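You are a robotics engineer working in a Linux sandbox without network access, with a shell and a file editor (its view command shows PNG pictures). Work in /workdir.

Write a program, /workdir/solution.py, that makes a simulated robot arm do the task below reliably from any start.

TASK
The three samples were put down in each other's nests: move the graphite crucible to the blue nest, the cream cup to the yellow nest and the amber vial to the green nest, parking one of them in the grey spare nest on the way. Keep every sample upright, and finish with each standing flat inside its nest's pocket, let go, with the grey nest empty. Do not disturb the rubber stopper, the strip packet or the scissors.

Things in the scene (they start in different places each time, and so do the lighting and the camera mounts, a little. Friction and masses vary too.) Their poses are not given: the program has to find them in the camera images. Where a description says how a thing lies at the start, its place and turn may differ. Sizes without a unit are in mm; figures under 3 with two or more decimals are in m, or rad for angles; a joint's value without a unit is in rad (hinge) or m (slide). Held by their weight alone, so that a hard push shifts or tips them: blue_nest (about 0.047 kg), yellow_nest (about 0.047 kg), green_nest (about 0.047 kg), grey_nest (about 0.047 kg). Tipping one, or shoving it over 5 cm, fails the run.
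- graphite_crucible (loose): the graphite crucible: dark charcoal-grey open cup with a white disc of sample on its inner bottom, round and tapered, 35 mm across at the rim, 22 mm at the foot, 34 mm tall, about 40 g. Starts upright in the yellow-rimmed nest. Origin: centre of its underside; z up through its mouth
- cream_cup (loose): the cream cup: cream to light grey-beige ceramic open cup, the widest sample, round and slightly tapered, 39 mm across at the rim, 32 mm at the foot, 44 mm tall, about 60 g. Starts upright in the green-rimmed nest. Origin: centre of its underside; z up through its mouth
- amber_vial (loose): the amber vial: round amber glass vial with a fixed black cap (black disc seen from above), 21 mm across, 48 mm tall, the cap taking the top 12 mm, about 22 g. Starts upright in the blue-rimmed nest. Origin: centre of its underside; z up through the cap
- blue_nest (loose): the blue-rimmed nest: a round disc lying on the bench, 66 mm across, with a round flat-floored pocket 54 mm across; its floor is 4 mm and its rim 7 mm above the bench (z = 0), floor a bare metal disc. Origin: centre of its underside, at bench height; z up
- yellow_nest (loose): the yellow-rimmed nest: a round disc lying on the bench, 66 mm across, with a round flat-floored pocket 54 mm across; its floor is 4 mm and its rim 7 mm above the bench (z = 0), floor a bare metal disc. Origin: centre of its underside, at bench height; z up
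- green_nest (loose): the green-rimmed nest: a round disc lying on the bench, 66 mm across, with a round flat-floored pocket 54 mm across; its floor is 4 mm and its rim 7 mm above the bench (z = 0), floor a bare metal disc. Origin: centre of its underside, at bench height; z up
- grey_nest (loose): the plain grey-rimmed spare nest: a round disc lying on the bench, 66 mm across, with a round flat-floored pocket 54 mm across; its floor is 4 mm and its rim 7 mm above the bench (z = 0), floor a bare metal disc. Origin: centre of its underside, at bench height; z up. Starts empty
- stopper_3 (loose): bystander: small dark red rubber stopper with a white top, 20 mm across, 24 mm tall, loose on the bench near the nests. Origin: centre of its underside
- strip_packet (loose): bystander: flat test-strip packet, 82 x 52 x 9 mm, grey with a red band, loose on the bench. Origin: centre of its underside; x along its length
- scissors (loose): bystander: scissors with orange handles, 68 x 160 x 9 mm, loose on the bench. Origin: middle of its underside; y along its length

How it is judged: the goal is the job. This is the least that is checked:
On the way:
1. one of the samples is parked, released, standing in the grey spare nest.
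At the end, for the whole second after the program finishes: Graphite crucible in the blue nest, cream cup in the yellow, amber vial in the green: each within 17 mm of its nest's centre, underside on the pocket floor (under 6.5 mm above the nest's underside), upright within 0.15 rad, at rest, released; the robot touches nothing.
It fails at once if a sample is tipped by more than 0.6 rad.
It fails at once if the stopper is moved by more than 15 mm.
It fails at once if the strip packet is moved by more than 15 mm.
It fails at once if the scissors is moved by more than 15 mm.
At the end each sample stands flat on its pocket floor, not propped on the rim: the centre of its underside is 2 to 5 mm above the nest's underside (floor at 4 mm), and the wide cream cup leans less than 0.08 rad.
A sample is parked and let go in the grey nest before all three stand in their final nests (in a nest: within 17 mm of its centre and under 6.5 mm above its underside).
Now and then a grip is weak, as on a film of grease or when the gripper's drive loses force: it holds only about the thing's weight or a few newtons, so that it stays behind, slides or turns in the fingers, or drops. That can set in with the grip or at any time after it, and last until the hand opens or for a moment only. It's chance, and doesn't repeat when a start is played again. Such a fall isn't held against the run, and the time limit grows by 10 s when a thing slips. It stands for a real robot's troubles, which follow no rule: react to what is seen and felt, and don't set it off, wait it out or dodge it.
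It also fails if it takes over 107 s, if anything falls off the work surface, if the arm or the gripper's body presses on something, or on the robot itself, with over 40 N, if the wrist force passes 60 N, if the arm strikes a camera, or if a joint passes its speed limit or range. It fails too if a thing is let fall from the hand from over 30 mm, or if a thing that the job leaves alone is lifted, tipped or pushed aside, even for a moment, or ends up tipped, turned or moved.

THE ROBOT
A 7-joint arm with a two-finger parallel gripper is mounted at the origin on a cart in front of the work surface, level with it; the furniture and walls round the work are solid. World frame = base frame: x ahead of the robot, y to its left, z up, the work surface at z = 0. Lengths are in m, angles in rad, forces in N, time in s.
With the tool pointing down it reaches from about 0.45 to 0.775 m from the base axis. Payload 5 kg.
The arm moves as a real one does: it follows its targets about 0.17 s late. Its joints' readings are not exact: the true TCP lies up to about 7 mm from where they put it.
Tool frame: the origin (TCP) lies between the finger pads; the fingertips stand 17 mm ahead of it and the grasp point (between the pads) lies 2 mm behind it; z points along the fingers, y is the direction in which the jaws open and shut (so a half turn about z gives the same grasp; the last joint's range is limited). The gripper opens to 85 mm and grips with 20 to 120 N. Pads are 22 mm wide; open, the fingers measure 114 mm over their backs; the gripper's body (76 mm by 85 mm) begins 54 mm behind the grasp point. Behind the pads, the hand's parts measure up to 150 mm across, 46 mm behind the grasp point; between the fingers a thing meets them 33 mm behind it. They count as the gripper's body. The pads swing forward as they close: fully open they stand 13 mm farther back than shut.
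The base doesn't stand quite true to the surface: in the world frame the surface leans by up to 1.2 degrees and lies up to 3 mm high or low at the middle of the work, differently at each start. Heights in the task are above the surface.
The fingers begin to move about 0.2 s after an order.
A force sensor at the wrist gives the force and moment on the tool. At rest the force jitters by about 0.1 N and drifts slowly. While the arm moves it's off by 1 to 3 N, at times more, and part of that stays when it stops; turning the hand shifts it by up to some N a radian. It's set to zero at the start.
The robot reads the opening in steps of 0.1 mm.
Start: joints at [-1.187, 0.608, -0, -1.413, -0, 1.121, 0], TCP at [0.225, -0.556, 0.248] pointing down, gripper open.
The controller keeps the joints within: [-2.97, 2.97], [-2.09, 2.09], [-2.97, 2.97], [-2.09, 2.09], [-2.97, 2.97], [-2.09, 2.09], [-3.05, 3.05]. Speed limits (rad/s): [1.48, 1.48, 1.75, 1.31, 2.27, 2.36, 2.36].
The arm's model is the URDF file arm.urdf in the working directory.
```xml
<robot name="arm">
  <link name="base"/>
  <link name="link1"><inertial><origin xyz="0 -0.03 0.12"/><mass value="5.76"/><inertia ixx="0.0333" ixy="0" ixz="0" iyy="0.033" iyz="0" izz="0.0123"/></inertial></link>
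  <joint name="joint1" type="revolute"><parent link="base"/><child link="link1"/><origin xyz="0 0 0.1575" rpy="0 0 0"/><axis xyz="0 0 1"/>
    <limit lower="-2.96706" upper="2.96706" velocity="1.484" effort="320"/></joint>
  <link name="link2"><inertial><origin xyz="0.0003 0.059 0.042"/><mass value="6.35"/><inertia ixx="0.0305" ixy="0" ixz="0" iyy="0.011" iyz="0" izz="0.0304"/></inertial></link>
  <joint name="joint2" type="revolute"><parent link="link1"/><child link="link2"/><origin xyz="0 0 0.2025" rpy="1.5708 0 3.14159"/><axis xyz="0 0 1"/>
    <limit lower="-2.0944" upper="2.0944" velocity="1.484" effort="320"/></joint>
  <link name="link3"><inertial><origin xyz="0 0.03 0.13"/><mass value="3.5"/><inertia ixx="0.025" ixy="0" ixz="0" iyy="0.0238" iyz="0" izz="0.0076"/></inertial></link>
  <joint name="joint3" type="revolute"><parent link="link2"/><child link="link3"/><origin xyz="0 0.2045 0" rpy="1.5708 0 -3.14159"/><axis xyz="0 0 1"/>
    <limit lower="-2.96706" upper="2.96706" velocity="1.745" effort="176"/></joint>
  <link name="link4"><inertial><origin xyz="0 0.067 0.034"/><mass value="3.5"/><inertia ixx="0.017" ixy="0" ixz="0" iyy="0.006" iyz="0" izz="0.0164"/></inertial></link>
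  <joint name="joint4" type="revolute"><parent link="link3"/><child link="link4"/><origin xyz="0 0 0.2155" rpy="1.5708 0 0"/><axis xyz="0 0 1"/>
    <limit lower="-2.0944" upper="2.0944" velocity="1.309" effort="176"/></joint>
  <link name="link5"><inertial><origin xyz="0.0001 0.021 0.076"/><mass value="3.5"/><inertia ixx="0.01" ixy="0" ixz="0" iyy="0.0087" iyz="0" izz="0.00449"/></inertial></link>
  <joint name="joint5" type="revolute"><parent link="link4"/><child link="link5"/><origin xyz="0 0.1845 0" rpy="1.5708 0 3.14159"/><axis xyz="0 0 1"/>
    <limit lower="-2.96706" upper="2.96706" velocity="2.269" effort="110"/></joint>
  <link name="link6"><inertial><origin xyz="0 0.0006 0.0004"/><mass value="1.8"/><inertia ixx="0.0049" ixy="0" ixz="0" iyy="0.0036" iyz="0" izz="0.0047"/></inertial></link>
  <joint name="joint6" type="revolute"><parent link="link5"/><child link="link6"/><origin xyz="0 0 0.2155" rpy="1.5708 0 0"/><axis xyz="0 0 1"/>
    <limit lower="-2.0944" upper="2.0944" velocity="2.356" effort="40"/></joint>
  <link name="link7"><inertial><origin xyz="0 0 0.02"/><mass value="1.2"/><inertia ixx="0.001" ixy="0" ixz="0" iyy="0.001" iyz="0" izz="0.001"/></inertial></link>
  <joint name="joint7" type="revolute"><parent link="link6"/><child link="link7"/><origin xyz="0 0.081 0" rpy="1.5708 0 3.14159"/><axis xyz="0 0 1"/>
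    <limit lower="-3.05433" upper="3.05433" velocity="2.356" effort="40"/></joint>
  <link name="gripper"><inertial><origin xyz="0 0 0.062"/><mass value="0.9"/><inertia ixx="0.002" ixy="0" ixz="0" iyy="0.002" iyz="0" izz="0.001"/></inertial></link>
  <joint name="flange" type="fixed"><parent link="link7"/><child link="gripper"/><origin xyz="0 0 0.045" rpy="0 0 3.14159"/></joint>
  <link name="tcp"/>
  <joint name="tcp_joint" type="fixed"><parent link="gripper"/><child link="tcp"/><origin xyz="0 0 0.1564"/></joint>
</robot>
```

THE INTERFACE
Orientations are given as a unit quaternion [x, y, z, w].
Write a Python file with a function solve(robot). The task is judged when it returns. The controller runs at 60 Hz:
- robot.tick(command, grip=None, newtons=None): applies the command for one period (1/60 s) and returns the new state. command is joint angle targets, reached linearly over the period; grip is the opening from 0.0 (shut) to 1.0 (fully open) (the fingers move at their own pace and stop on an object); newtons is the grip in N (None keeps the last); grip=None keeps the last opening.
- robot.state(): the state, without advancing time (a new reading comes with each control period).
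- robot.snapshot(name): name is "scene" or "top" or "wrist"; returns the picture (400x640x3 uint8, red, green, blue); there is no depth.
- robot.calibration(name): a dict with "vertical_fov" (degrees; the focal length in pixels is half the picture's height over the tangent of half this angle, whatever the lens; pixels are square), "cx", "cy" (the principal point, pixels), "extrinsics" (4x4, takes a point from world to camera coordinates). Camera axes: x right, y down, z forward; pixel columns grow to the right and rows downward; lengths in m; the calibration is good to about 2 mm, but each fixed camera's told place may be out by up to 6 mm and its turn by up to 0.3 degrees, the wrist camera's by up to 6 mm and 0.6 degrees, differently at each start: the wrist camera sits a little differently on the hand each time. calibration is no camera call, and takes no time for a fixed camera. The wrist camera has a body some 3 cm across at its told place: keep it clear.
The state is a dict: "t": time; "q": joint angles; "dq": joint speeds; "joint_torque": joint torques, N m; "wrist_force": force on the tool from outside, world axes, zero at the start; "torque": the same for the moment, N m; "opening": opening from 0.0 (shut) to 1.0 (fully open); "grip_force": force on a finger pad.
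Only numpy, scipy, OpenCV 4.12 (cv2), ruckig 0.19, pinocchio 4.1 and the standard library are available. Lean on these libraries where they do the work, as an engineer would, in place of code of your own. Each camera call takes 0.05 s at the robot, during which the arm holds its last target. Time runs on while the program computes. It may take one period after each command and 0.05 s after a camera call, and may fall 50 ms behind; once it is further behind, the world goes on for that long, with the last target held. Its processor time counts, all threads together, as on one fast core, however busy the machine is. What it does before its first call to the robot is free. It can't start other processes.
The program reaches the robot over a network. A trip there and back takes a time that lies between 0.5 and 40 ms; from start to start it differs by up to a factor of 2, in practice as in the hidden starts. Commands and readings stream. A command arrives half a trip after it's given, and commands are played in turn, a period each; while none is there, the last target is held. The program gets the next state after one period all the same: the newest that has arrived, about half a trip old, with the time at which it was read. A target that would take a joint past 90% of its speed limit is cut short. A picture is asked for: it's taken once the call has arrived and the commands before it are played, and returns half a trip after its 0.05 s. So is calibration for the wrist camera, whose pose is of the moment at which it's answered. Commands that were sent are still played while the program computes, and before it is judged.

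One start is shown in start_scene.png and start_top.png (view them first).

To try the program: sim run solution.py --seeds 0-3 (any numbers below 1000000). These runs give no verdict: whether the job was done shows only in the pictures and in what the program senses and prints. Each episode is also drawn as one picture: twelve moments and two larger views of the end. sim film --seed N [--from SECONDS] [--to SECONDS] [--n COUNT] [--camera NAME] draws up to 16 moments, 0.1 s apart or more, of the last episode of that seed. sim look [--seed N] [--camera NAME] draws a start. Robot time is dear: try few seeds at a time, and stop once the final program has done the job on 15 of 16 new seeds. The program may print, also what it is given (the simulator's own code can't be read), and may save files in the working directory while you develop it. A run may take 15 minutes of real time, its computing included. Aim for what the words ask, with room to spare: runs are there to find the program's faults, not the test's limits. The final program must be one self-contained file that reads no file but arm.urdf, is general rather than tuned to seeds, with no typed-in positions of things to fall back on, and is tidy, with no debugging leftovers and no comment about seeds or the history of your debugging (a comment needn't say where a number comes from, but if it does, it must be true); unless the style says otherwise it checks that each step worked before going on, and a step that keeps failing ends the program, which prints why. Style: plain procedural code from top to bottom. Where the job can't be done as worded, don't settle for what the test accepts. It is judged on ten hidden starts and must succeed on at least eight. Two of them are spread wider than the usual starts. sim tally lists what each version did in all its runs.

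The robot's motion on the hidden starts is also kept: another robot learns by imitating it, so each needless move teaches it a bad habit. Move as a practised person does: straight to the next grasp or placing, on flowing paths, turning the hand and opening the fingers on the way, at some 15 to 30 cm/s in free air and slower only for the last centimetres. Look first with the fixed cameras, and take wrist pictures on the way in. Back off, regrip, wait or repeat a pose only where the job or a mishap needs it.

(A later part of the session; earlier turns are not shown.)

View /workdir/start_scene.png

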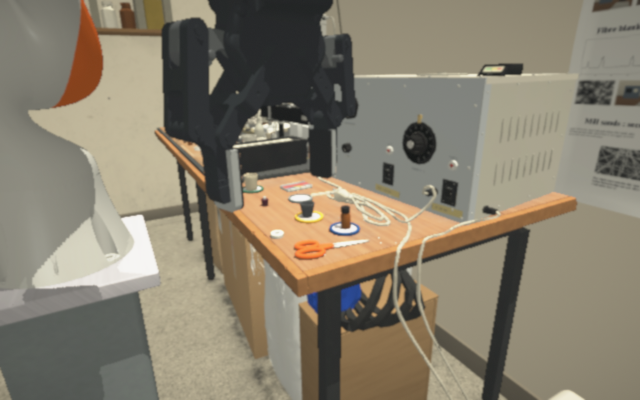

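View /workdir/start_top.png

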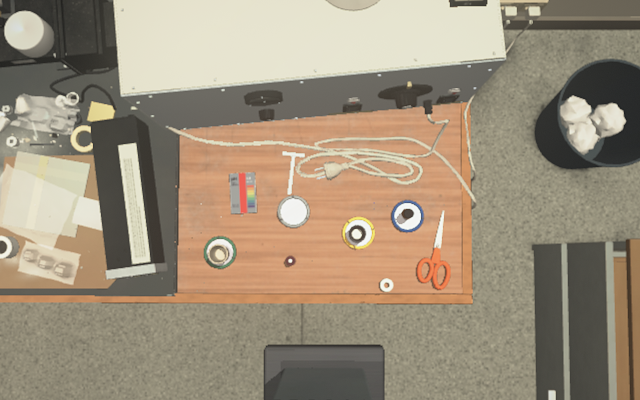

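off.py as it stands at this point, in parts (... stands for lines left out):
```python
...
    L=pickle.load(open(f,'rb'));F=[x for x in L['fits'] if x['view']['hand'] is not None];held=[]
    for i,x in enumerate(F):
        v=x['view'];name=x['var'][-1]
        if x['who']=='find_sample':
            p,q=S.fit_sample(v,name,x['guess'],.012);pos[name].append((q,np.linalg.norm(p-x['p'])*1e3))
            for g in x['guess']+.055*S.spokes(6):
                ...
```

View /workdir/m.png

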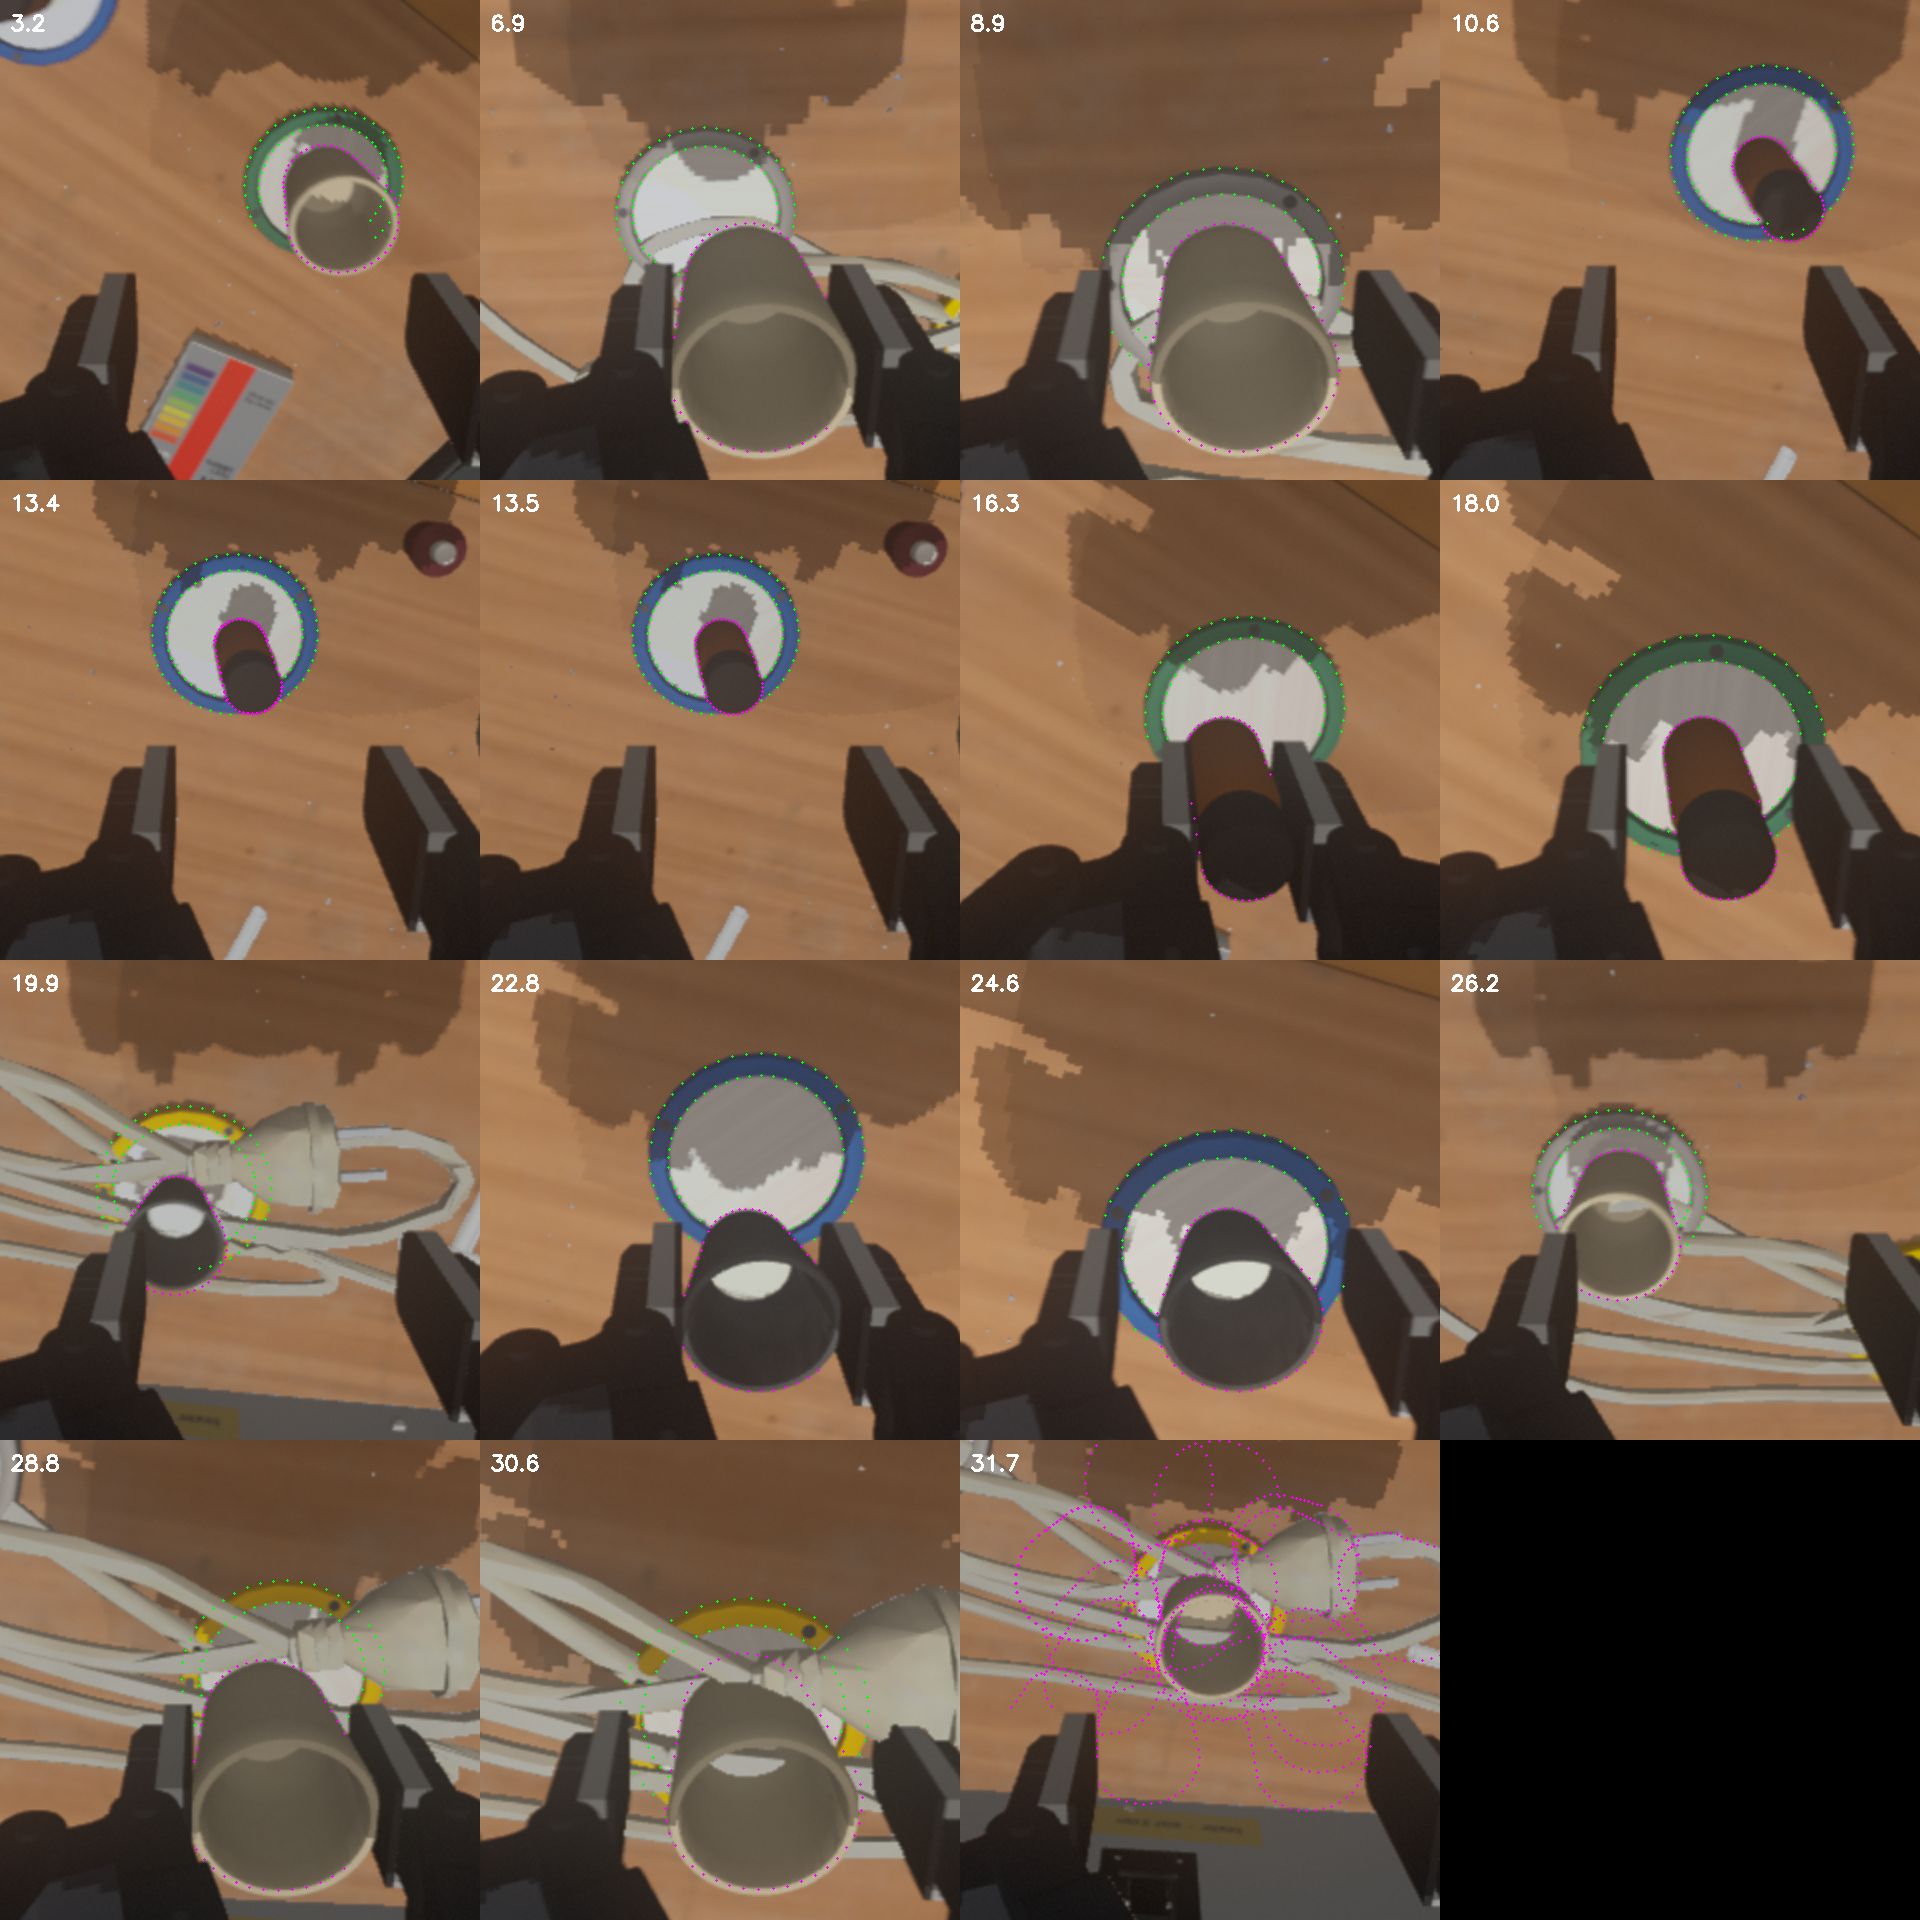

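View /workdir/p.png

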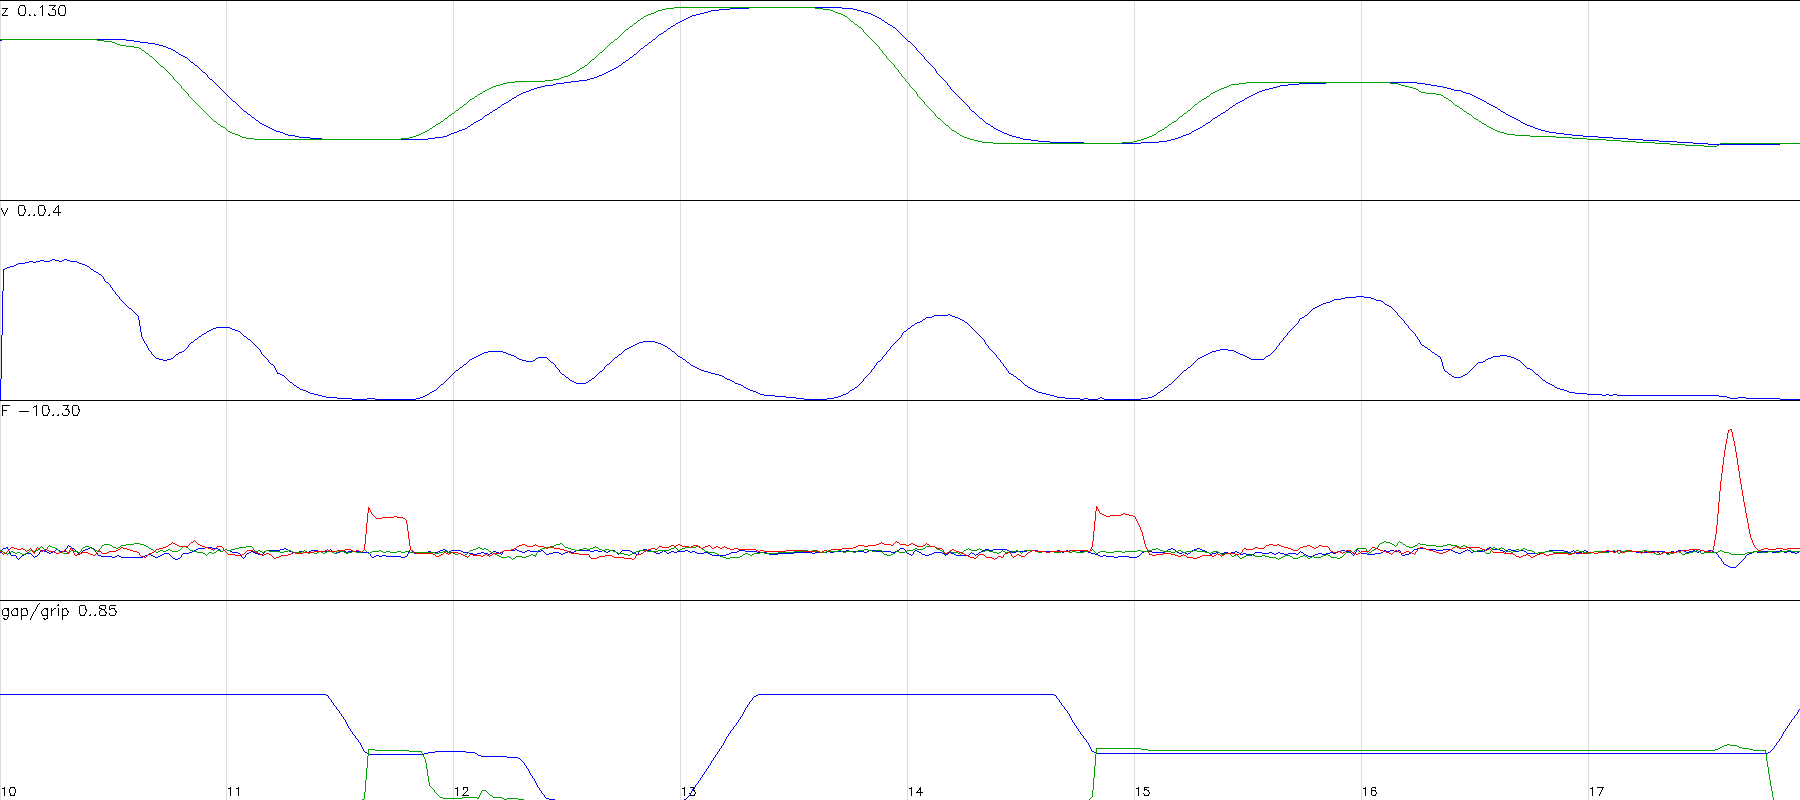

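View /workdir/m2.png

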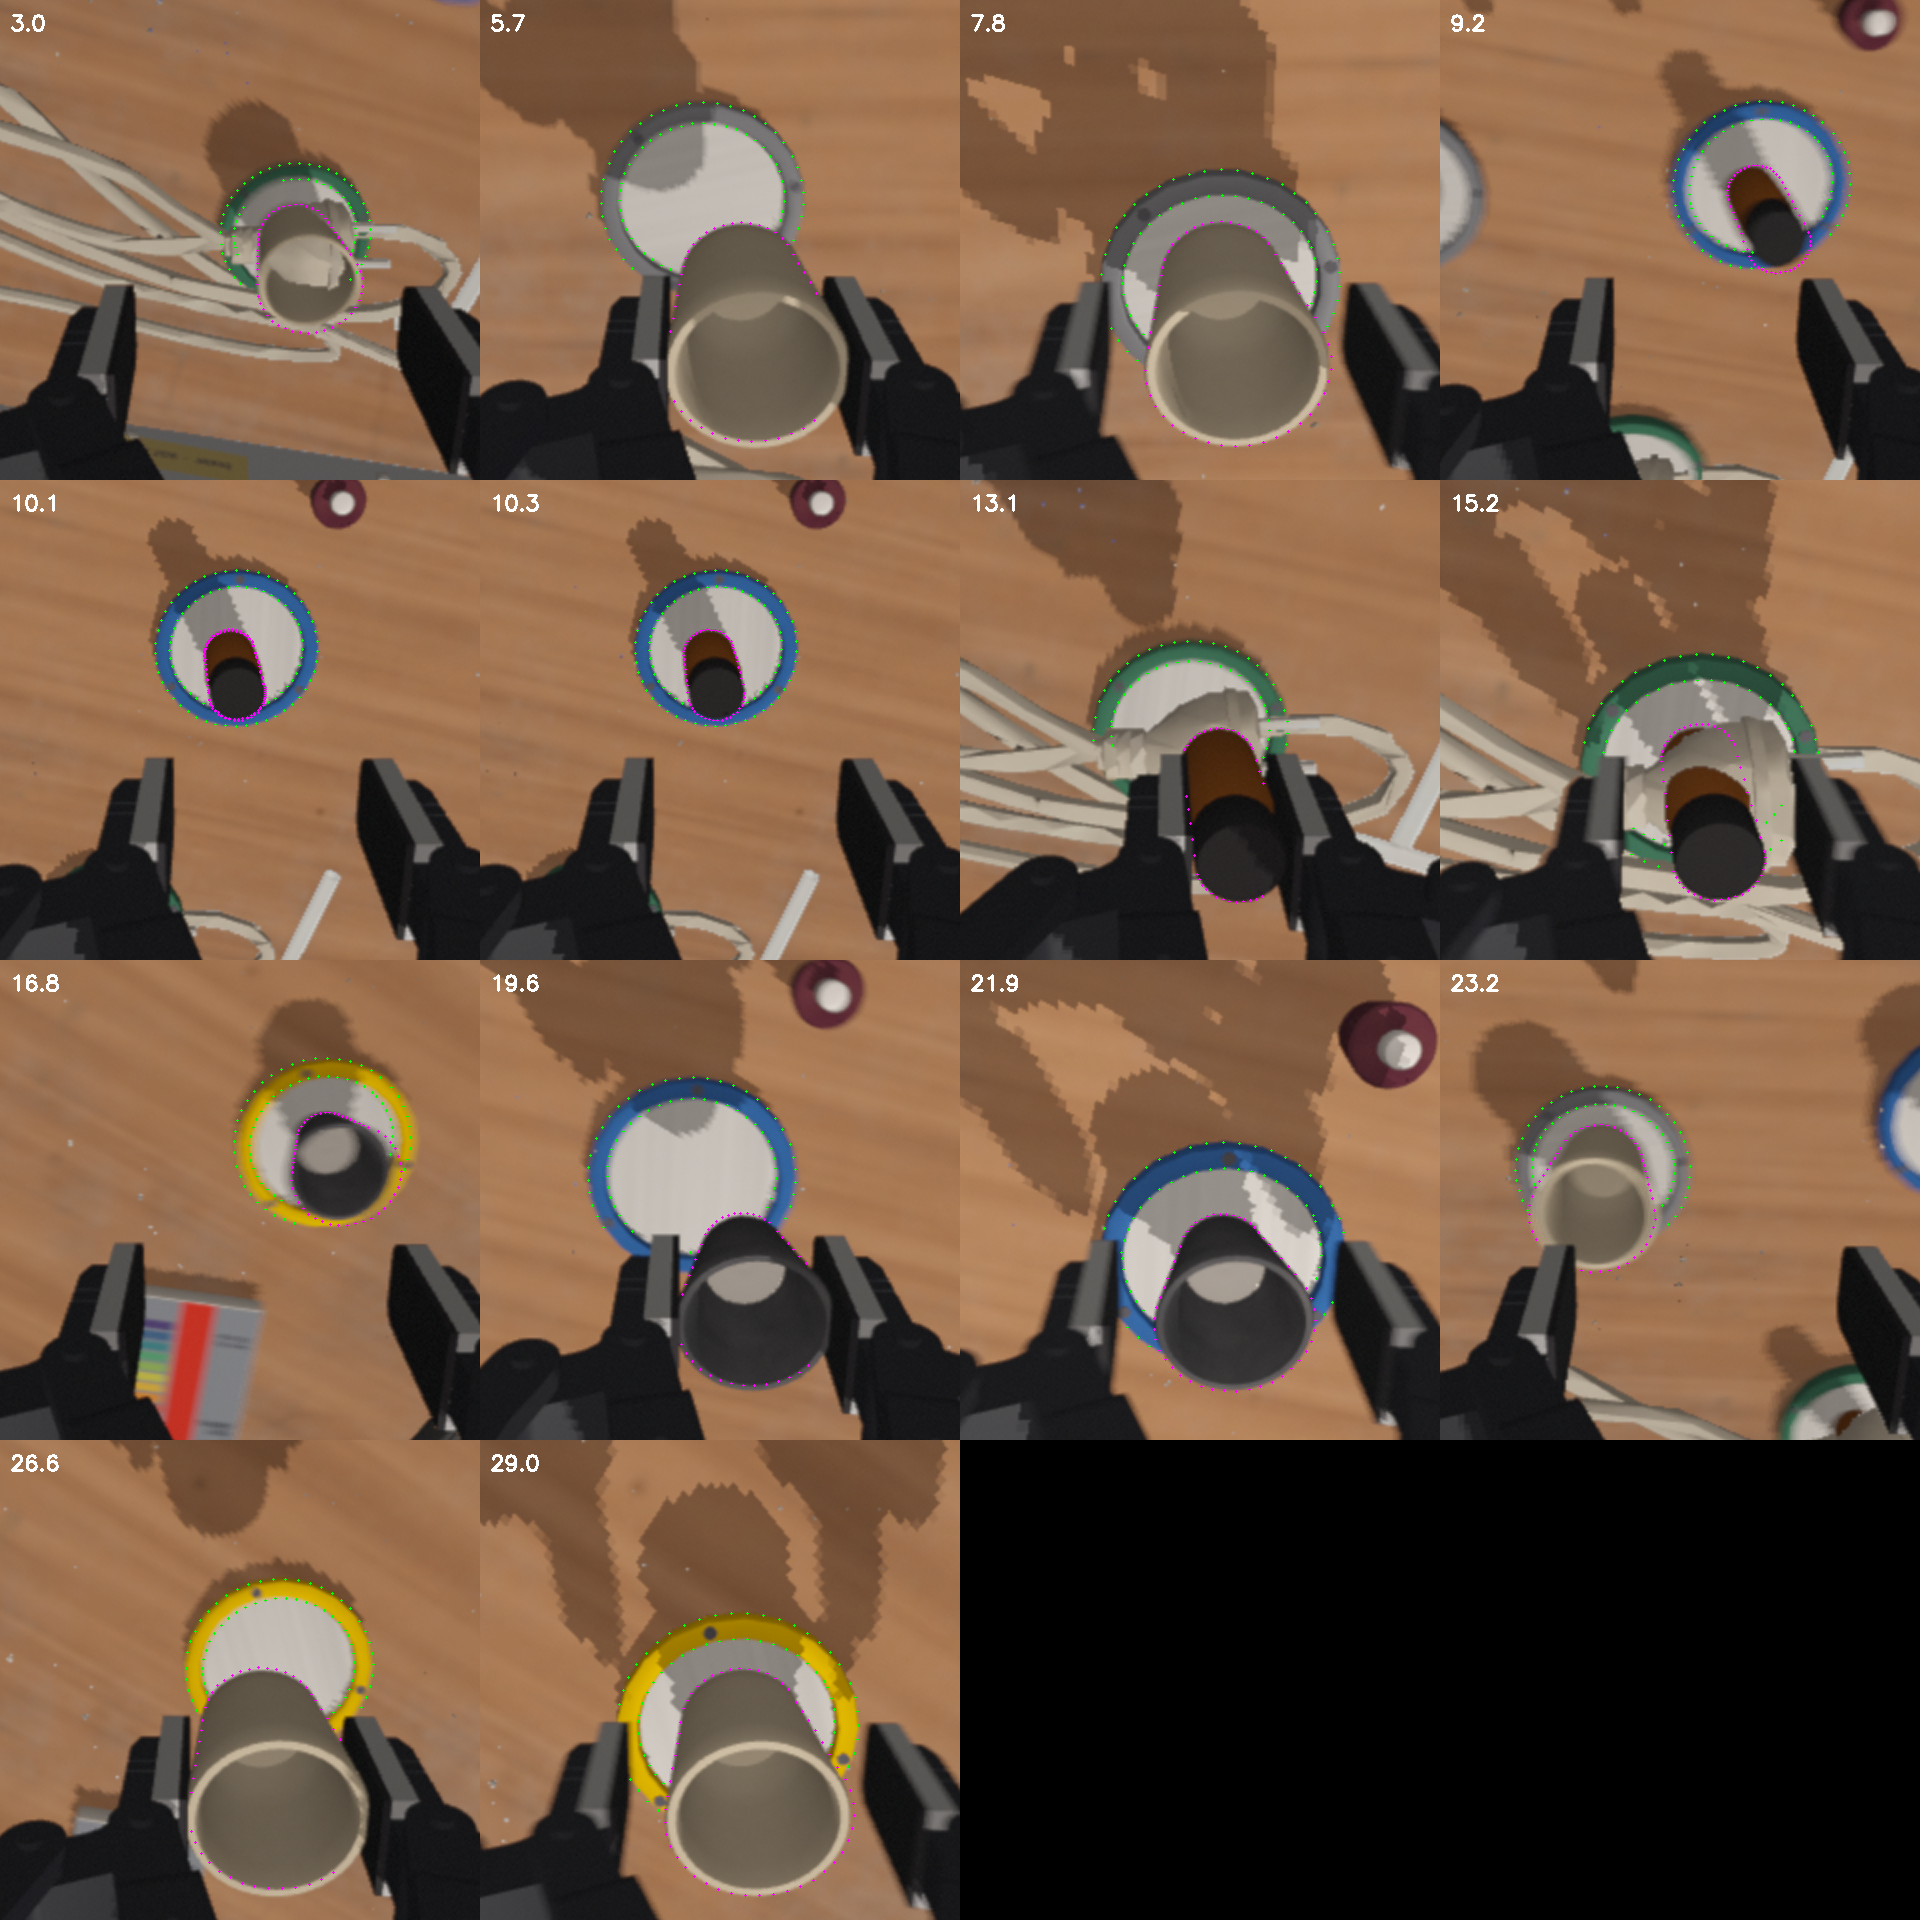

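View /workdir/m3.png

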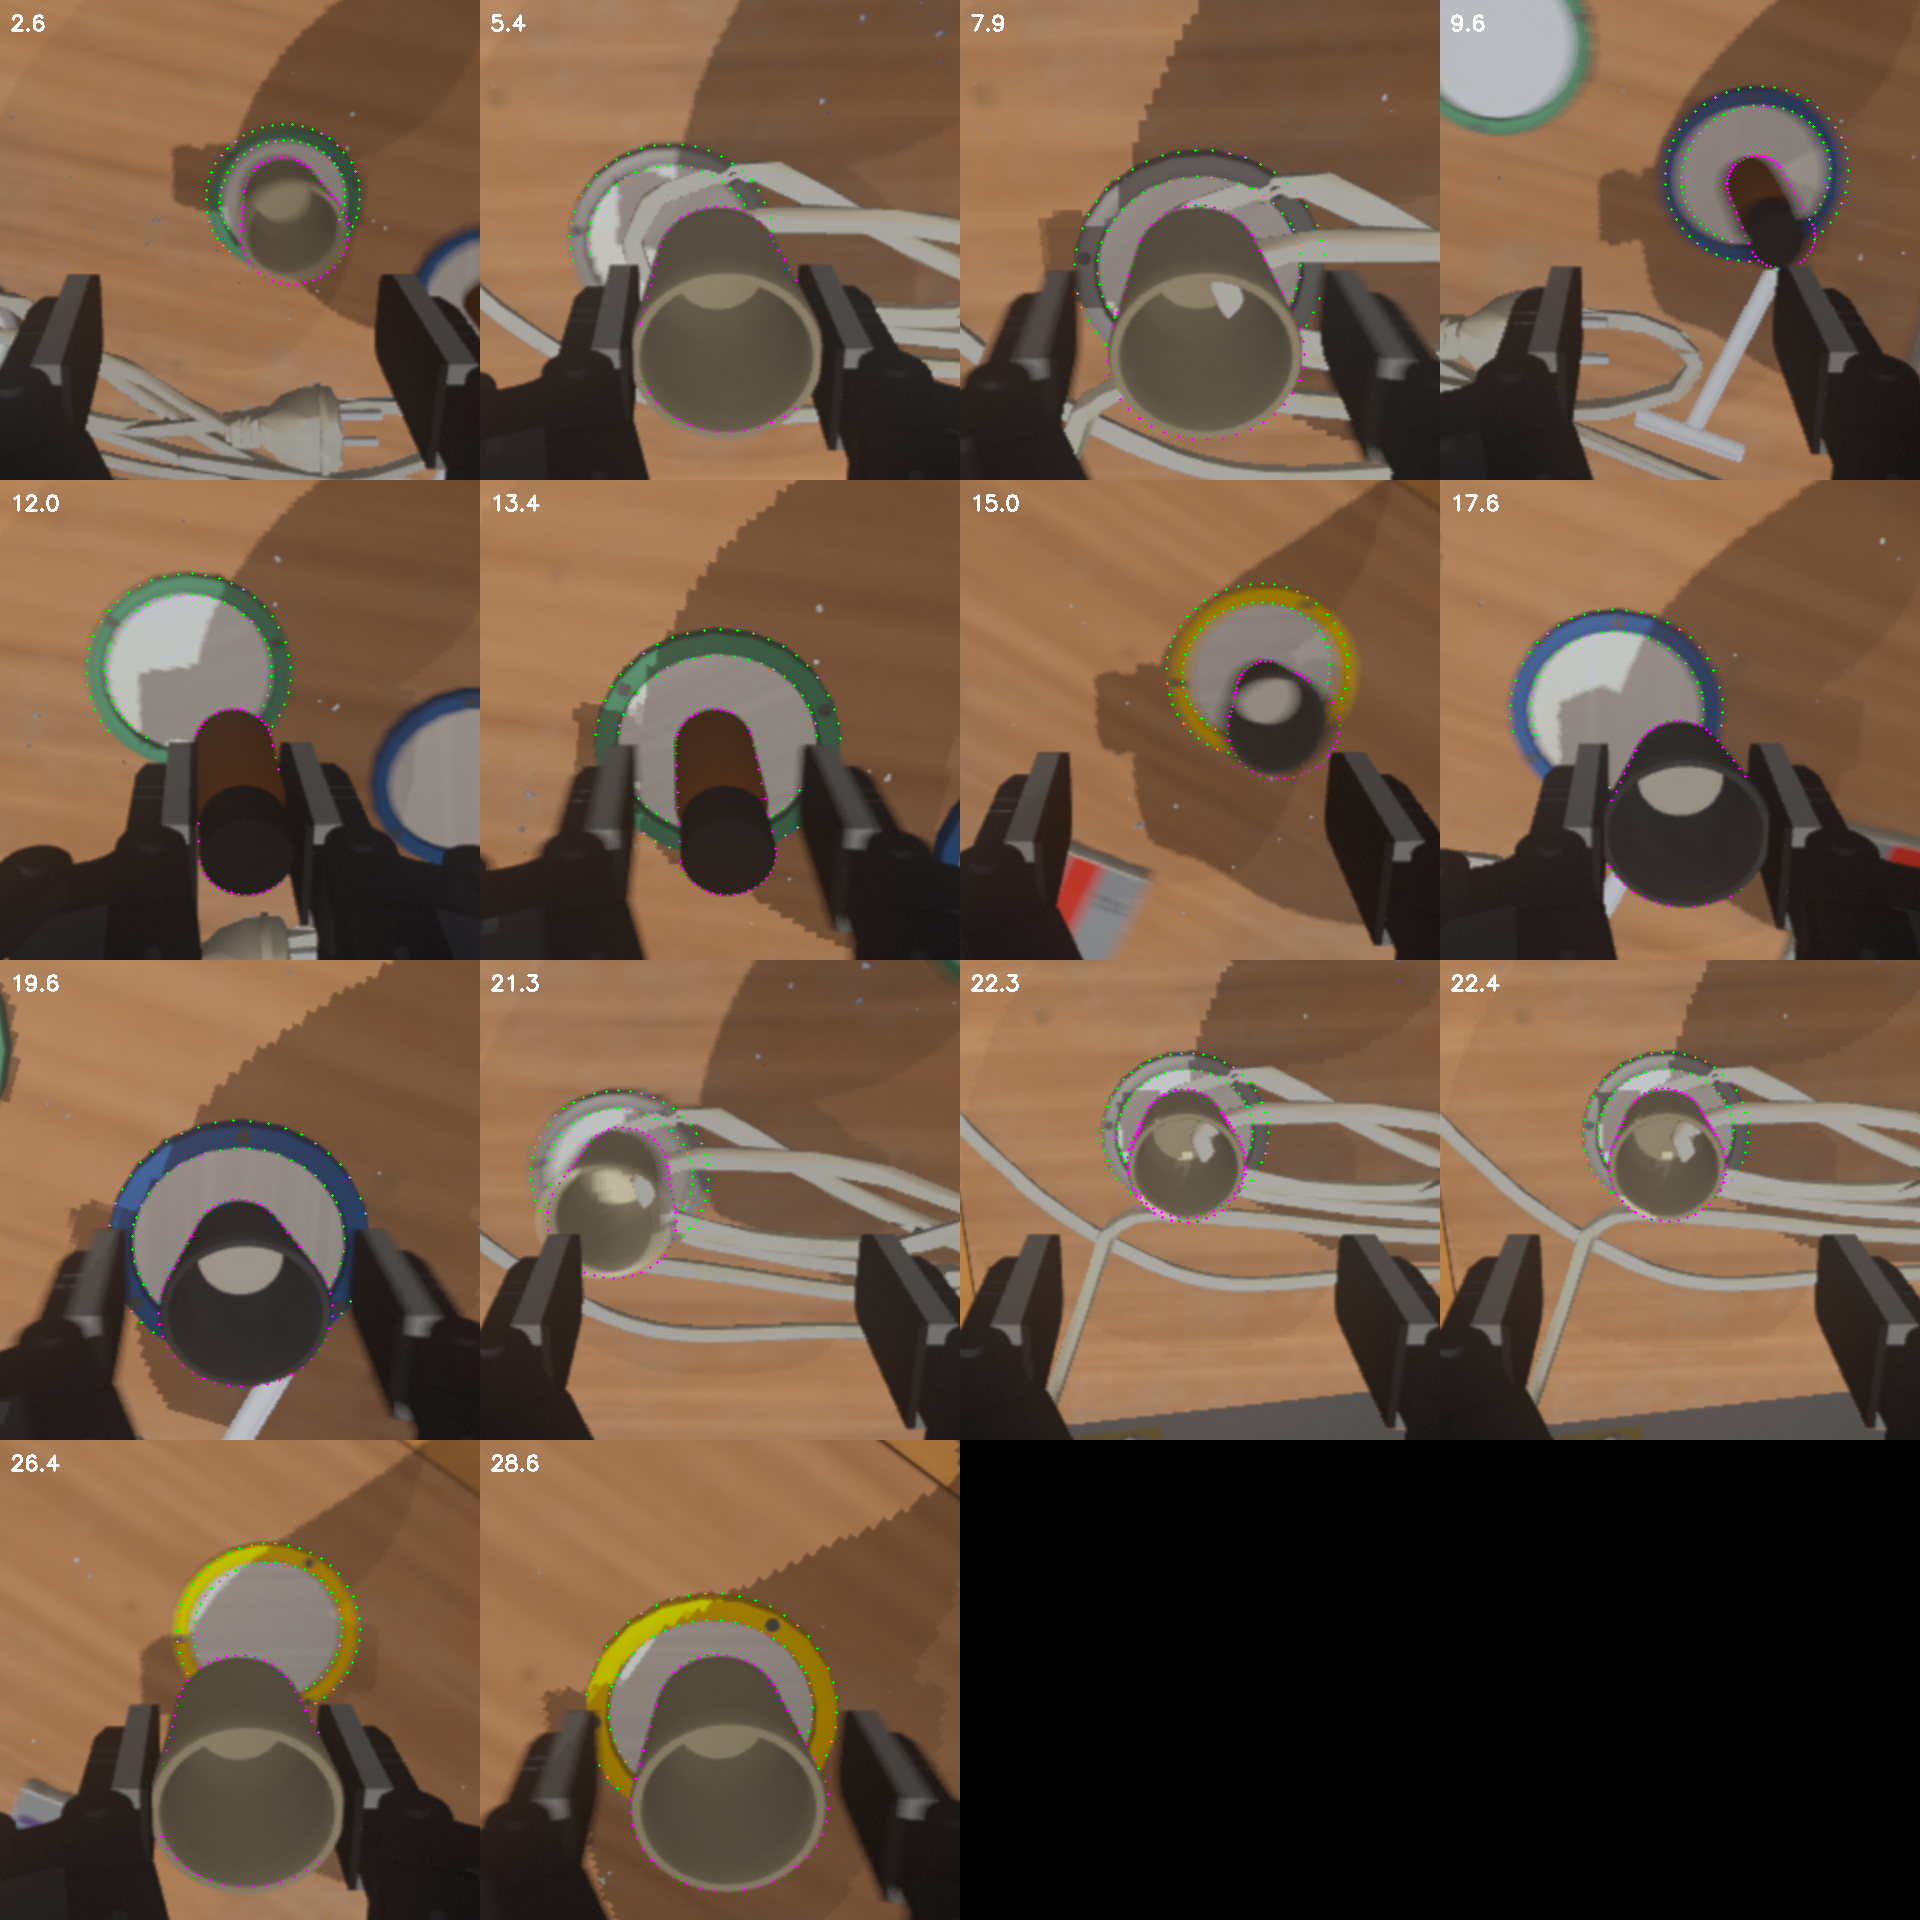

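```bash
cd /workdir; cp solution.py v2.py; python - <<'E'
s=open('solution.py').read()
def rep(a,b,new):
    global s
    i=s.index(a);j=s.index(b,i) if b else len(s);s=s[:i]+new+s[j:]
def sub(a,b):
    global s
    assert a in s,a
    s=s.replace(a,b)
rep('def fit_outline','# An outline is','''def shift_grid(reach, heights=(0,), step=0.0012):
    """Changes of place that cover `reach` sideways, at each of the heights."""
    line = step * np.arange(-int(reach / step), int(reach / step) + 1)
    shifts = np.stack(np.meshgrid(line, line, heights, 0, 0), -1).reshape(-1, 5)
    return shifts[np.hypot(shifts[:, 0], shifts[:, 1]) <= reach]


def lean_grid(reach, height):
    """Changes of place that move the foot and the top of a thing, each by up to `reach`."""
    shifts = shift_grid(reach, step=reach / 3)[:, :2]
    foot, top = np.repeat(shifts, len(shifts), axis=0), np.tile(shifts, (len(shifts), 1))
    return np.c_[foot, np.zeros(len(foot)), (top - foot) / height]


def fit_outline(view, outline, guess, grids, spread):
    """Lay an outline on the picture's edges: a search over each grid, then robust least squares.

    `spread` is the standard deviation of each part of the place about the guessed position.
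    Returns the place and the share of the outline that lies on edges.
    """
    place = guess = np.r_[guess, 0, 0]
    prior = np.diag(1 / np.square(spread))
    for shifts in grids:
        pixels, normals, changes, motion = draw_outline(view, outline, place)
        if len(pixels) < FEWEST_POINTS:
            return guess, 0.0
        strength, _ = edge_strength(view, pixels[:, None] + shifts @ motion.transpose(0, 2, 1), normals, changes)
        oddness = np.square(place + shifts - guess) @ np.diag(prior)
        place = place + shifts[((strength / (strength + 0.2)).mean(0) - 0.004 * oddness).argmax()]

    offsets = np.linspace(-2.5, 2.5, 21)
    for _ in range(2):
        pixels, normals, changes, motion = draw_outline(view, outline, place)
        if len(pixels) < FEWEST_POINTS:
            return guess, 0.0
        strength, light = edge_strength(view, pixels[:, None] + offsets[:, None] * normals[:, None],
                                        normals, changes)
        peak = (strength * light).argmax(1)
        miss, strength = offsets[peak], strength[np.arange(len(peak)), peak]
        on_edge = (np.abs(miss) < offsets[-1]) & (strength > 0.07)
        trust = on_edge * strength / (strength + 0.2) / 4
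        slope = np.einsum("ni,nij->nj", normals, motion)
        step = np.zeros(5)
        for _ in range(4):
            weighted = slope.T * trust / (1 + (miss - slope @ step) ** 2)
            step = np.linalg.solve(weighted @ slope + prior, weighted @ miss + prior @ (guess - place))
        place = place + step
    return place, np.mean(on_edge & (np.abs(miss - slope @ step) < 1.3))


''')
sub("pixels + side * steps[:, None])","pixels + side * normals[:, None])");sub("view, pixels, steps, changes","view, pixels, normals, changes");sub("across steps[i]","across normals[i]");sub("for side in (1, -1))\n    contrast","for side in (1.5, -1.5))\n    contrast")
rep('    points = np.vstack(points)\n    change =','# ---------------------------------------------------------------- first','''    changes = [np.tile(np.zeros(3) if name == "cup" else DARKER, (sum(map(len, points)), 1))]
    if name == "cup":
        # The cup may be lighter or darker than what is behind it, but its lip is lighter than its inside.
        points.append(position + (top - CUP_WALL) * out + height * UP)
        tangents.append(np.cross(UP, out))
        changes.append(np.tile(DARKER, (len(out), 1)))
    return np.vstack(points), np.vstack(tangents), np.vstack(changes)


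def find_nest(view, colour, guess, reach, name, sample_position):
    """The nest's position within reach of the guess, or None. The named sample may hide part of it."""
    eye = view["pose"][:3, 3]
    place, support = fit_outline(view, lambda at: nest_outline(colour, at, eye, name, sample_position), guess,
                                 [shift_grid(reach, (-reach / 5, reach / 5))],
                                 (reach / 2, reach / 2, reach / 4, 1e-4, 1e-4))
    return place[:3] if support > 0.25 else None


def fit_sample(view, name, guess, grid, spread):
    """The sample's position near the guess, taken below its middle, and how well it fits there."""
    eye, height = view["pose"][:3, 3], SAMPLES[name]["height"]
    place, support = fit_outline(view, lambda at: sample_outline(name, at, eye), guess,
                                 [grid, lean_grid(0.003, height)], spread)
    return place[:3] + height / 2 * np.r_[place[3:], 0], support


''')
sub("np.zeros(3), 0.01, np.linspace(-0.008, 0.008, 9), 0.01)","np.zeros(3), [shift_grid(0.01, np.linspace(-0.008, 0.008, 9))],\n                                 (0.005, 0.005, 0.005, 1e-4, 1e-4))")
sub("SAMPLE_SUPPORT, SEARCH","CUP_WALL = 0.002\nFEWEST_POINTS = 15\nSAMPLE_SUPPORT, SEARCH")
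open('solution.py','w').write(s)
E
cat > off.py <<'E'
import pickle,glob,numpy as np,solution as S,time,cv2,sys
np.set_printoptions(precision=0,suppress=True,linewidth=190)
if len(sys.argv)>1:S.CUP_WALL=float(sys.argv[1])
R={};T=[];neg={k:[] for k in S.SAMPLES};H={k:[] for k in S.SAMPLES}
fo=S.fit_outline
def f2(v,o,*a):
    global px,last
    p,q=fo(v,o,*a);px=S.draw_outline(v,o,p)[0];last=p;return p,q
S.fit_outline=f2
for n,f in enumerate(sorted(glob.glob('d/run*'))):
    L=pickle.load(open(f,'rb'));F=[x for x in L['fits'] if x['view']['hand'] is not None];done=set()
    for x in F:
        v=x['view'];name=x['var'][-1];tcp=v['hand'][:3,3]
        if x['t'] in done: continue
        if v['gap']<S.SAMPLES[name]['width']+.003:
            h=S.SAMPLES[name]['hold'] if n>6 else {'crucible':.025,'cup':.03,'vial':.027}[name];g=tcp-h*S.UP;kind='held'
            p,q=S.fit_sample(v,name,g,S.shift_grid(.003,np.arange(.002,-.026,-.001)),(.0015,.0015,.01,.03,.03))
            H[name].append((p[2]-g[2])*1e3)
        elif x['who']=='find_sample' and x['q']>0:
            g=x['guess'];kind='rel' if tcp[2]<.06 else 'pick'
            t=time.time();p,q=S.fit_sample(v,name,g,S.shift_grid(.012),(.006,.006,.001,.03,.03));t=time.time()-t
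        else: continue
        done.add(x['t']);R.setdefault((name,kind),[]).append(q)
        b=cv2.resize(v['image'][...,::-1],None,fx=2,fy=2,interpolation=cv2.INTER_CUBIC)
        for u in px:cv2.circle(b,tuple(np.round(u*2+.5).astype(int).tolist()),1,(255,0,255),-1)
        c=np.clip((px.mean(0)*2).astype(int),150,[1130,650]);b=b[c[1]-150:c[1]+150,c[0]-150:c[0]+150].copy();cv2.putText(b,'%s %.2f'%(kind,q),(3,15),0,.5,(255,255,255));T.append((q,b))
        if kind=='pick':
            for gg in g+.05*S.spokes(4):
                pp,q=S.fit_sample(v,name,gg,S.shift_grid(.02),(.02,.02,.002,.05,.05));neg[name].append(q)
for k in sorted(R):print(k,np.sort(R[k])*100)
for k in H:print(k,'held',np.array(H[k]),'neg',np.sort(neg[k])[-10:]*100)
print(t)
o=[b for q,b in sorted(T,key=lambda x:x[0])[:24]];cv2.imwrite('m.png',np.vstack([np.hstack(o[i:i+6]) for i in range(0,24,6)]))
E
python off.py .0025 | grep cup;python off.py .0015 | grep cup; python off.py
```

View /workdir/m.png

```text
('cup', 'held') [60. 60. 60. 63. 63. 66. 67. 68. 70. 75. 78. 80. 80. 80. 80. 80. 82. 83. 85. 86. 86. 88. 88. 90. 93.]
('cup', 'pick') [60. 63. 64. 66. 67. 67. 68. 68. 74. 74. 74. 75. 77. 78. 78. 78. 79. 80. 84. 85. 85. 86. 86. 87. 87. 89. 90. 91. 91.]
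('cup', 'rel') [67. 68. 72. 78. 81. 81. 81. 81. 82. 82. 83. 84. 84. 84. 85. 85. 85. 86. 86. 87. 87. 87. 87. 88. 88. 89. 94.]
cup held [ 1.  1.  2.  2.  3.  3.  1.  1.  0.  1.  2.  1.  1. -1.  0. -0. -0.  1.  1. -4. -1.  2.  1. -1.  1.] neg [38. 39. 39. 39. 39. 41. 41. 43. 46. 47.]
('cup', 'held') [47. 55. 56. 56. 61. 61. 63. 63. 63. 63. 64. 65. 65. 66. 67. 69. 71. 71. 71. 72. 72. 72. 73. 77. 78.]
('cup', 'pick') [39. 44. 46. 46. 52. 53. 54. 54. 54. 57. 57. 57. 59. 59. 59. 61. 62. 62. 63. 63. 65. 66. 66. 69. 71. 73. 73. 74. 79.]
('cup', 'rel') [49. 52. 54. 56. 56. 57. 57. 57. 60. 61. 61. 62. 64. 65. 65. 66. 66. 66. 66. 67. 68. 69. 70. 71. 72. 74. 76.]
cup held [-0.  1.  2.  0.  0. -0. -1. -1. -1. -0. -0. -1.  3. -5. -3. -0. -0. -0. -0. -5. -1. -1. -2. -5. -1.] neg [38. 38. 38. 39. 39. 43. 44. 48. 49. 57.]
('crucible', 'held') [ 44.  87.  87.  88.  90.  90.  90.  92.  92.  92.  95.  95.  95.  95.  95.  98.  98. 100. 100.]
('crucible', 'pick') [52. 67. 69. 78. 78. 81. 81. 83. 83. 85. 85. 87. 87. 91. 91. 94. 96. 96. 96. 96.]
('crucible', 'rel') [ 74.  87.  89.  91.  93.  93.  94.  94.  94.  94.  94.  94.  96.  96.  96.  98. 100. 100. 100.]
('cup', 'held') [58. 59. 61. 62. 63. 65. 66. 66. 68. 69. 74. 75. 77. 77. 78. 80. 81. 81. 82. 83. 84. 84. 86. 86. 90.]
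('cup', 'pick') [50. 52. 59. 59. 59. 62. 63. 64. 65. 67. 67. 70. 71. 71. 72. 73. 73. 73. 73. 78. 79. 82. 83. 84. 86. 86. 86. 87. 89.]
('cup', 'rel') [59. 61. 65. 72. 72. 76. 76. 77. 77. 77. 77. 79. 79. 80. 81. 82. 83. 84. 85. 87. 88. 88. 88. 91. 91. 93. 93.]
('vial', 'held') [72. 73. 81. 84. 84. 86. 86. 87. 89. 89. 91. 91. 92. 92. 92. 95. 97. 97.]
('vial', 'pick') [ 61.  62.  69.  86.  91.  94.  98.  98.  98.  98.  98.  98.  98.  98.  98. 100. 100. 100. 100. 100. 100. 100. 100.]
('vial', 'rel') [ 70.  87.  94.  96.  96.  96.  96.  96.  98.  98. 100. 100. 100. 100. 100. 100. 100. 100.]
crucible held [-1. -0. -1. -0. -3. -2. -1. -2. -1. -0. -6. -2. -0. -3. -0. -1. -0. -3. -2.] neg [34. 35. 37. 37. 38. 43. 46. 50. 52. 57.]
cup held [-0. -0.  1.  0. -2. -2. -0. -0. -1. -1.  1. -1.  1. -3. -2. -2.  0. -0.  1. -5. -2. -0. -1. -3. -0.] neg [37. 38. 38. 39. 41. 41. 41. 44. 48. 57.]
vial held [ 0. -1.  1. -0. -4. -0. -0. -1. -1.  0. -1. -0. -1.  1. -0.  0. -2. -1.] neg [37. 37. 37. 39. 39. 41. 41. 41. 44. 69.]
0.012531280517578125
```

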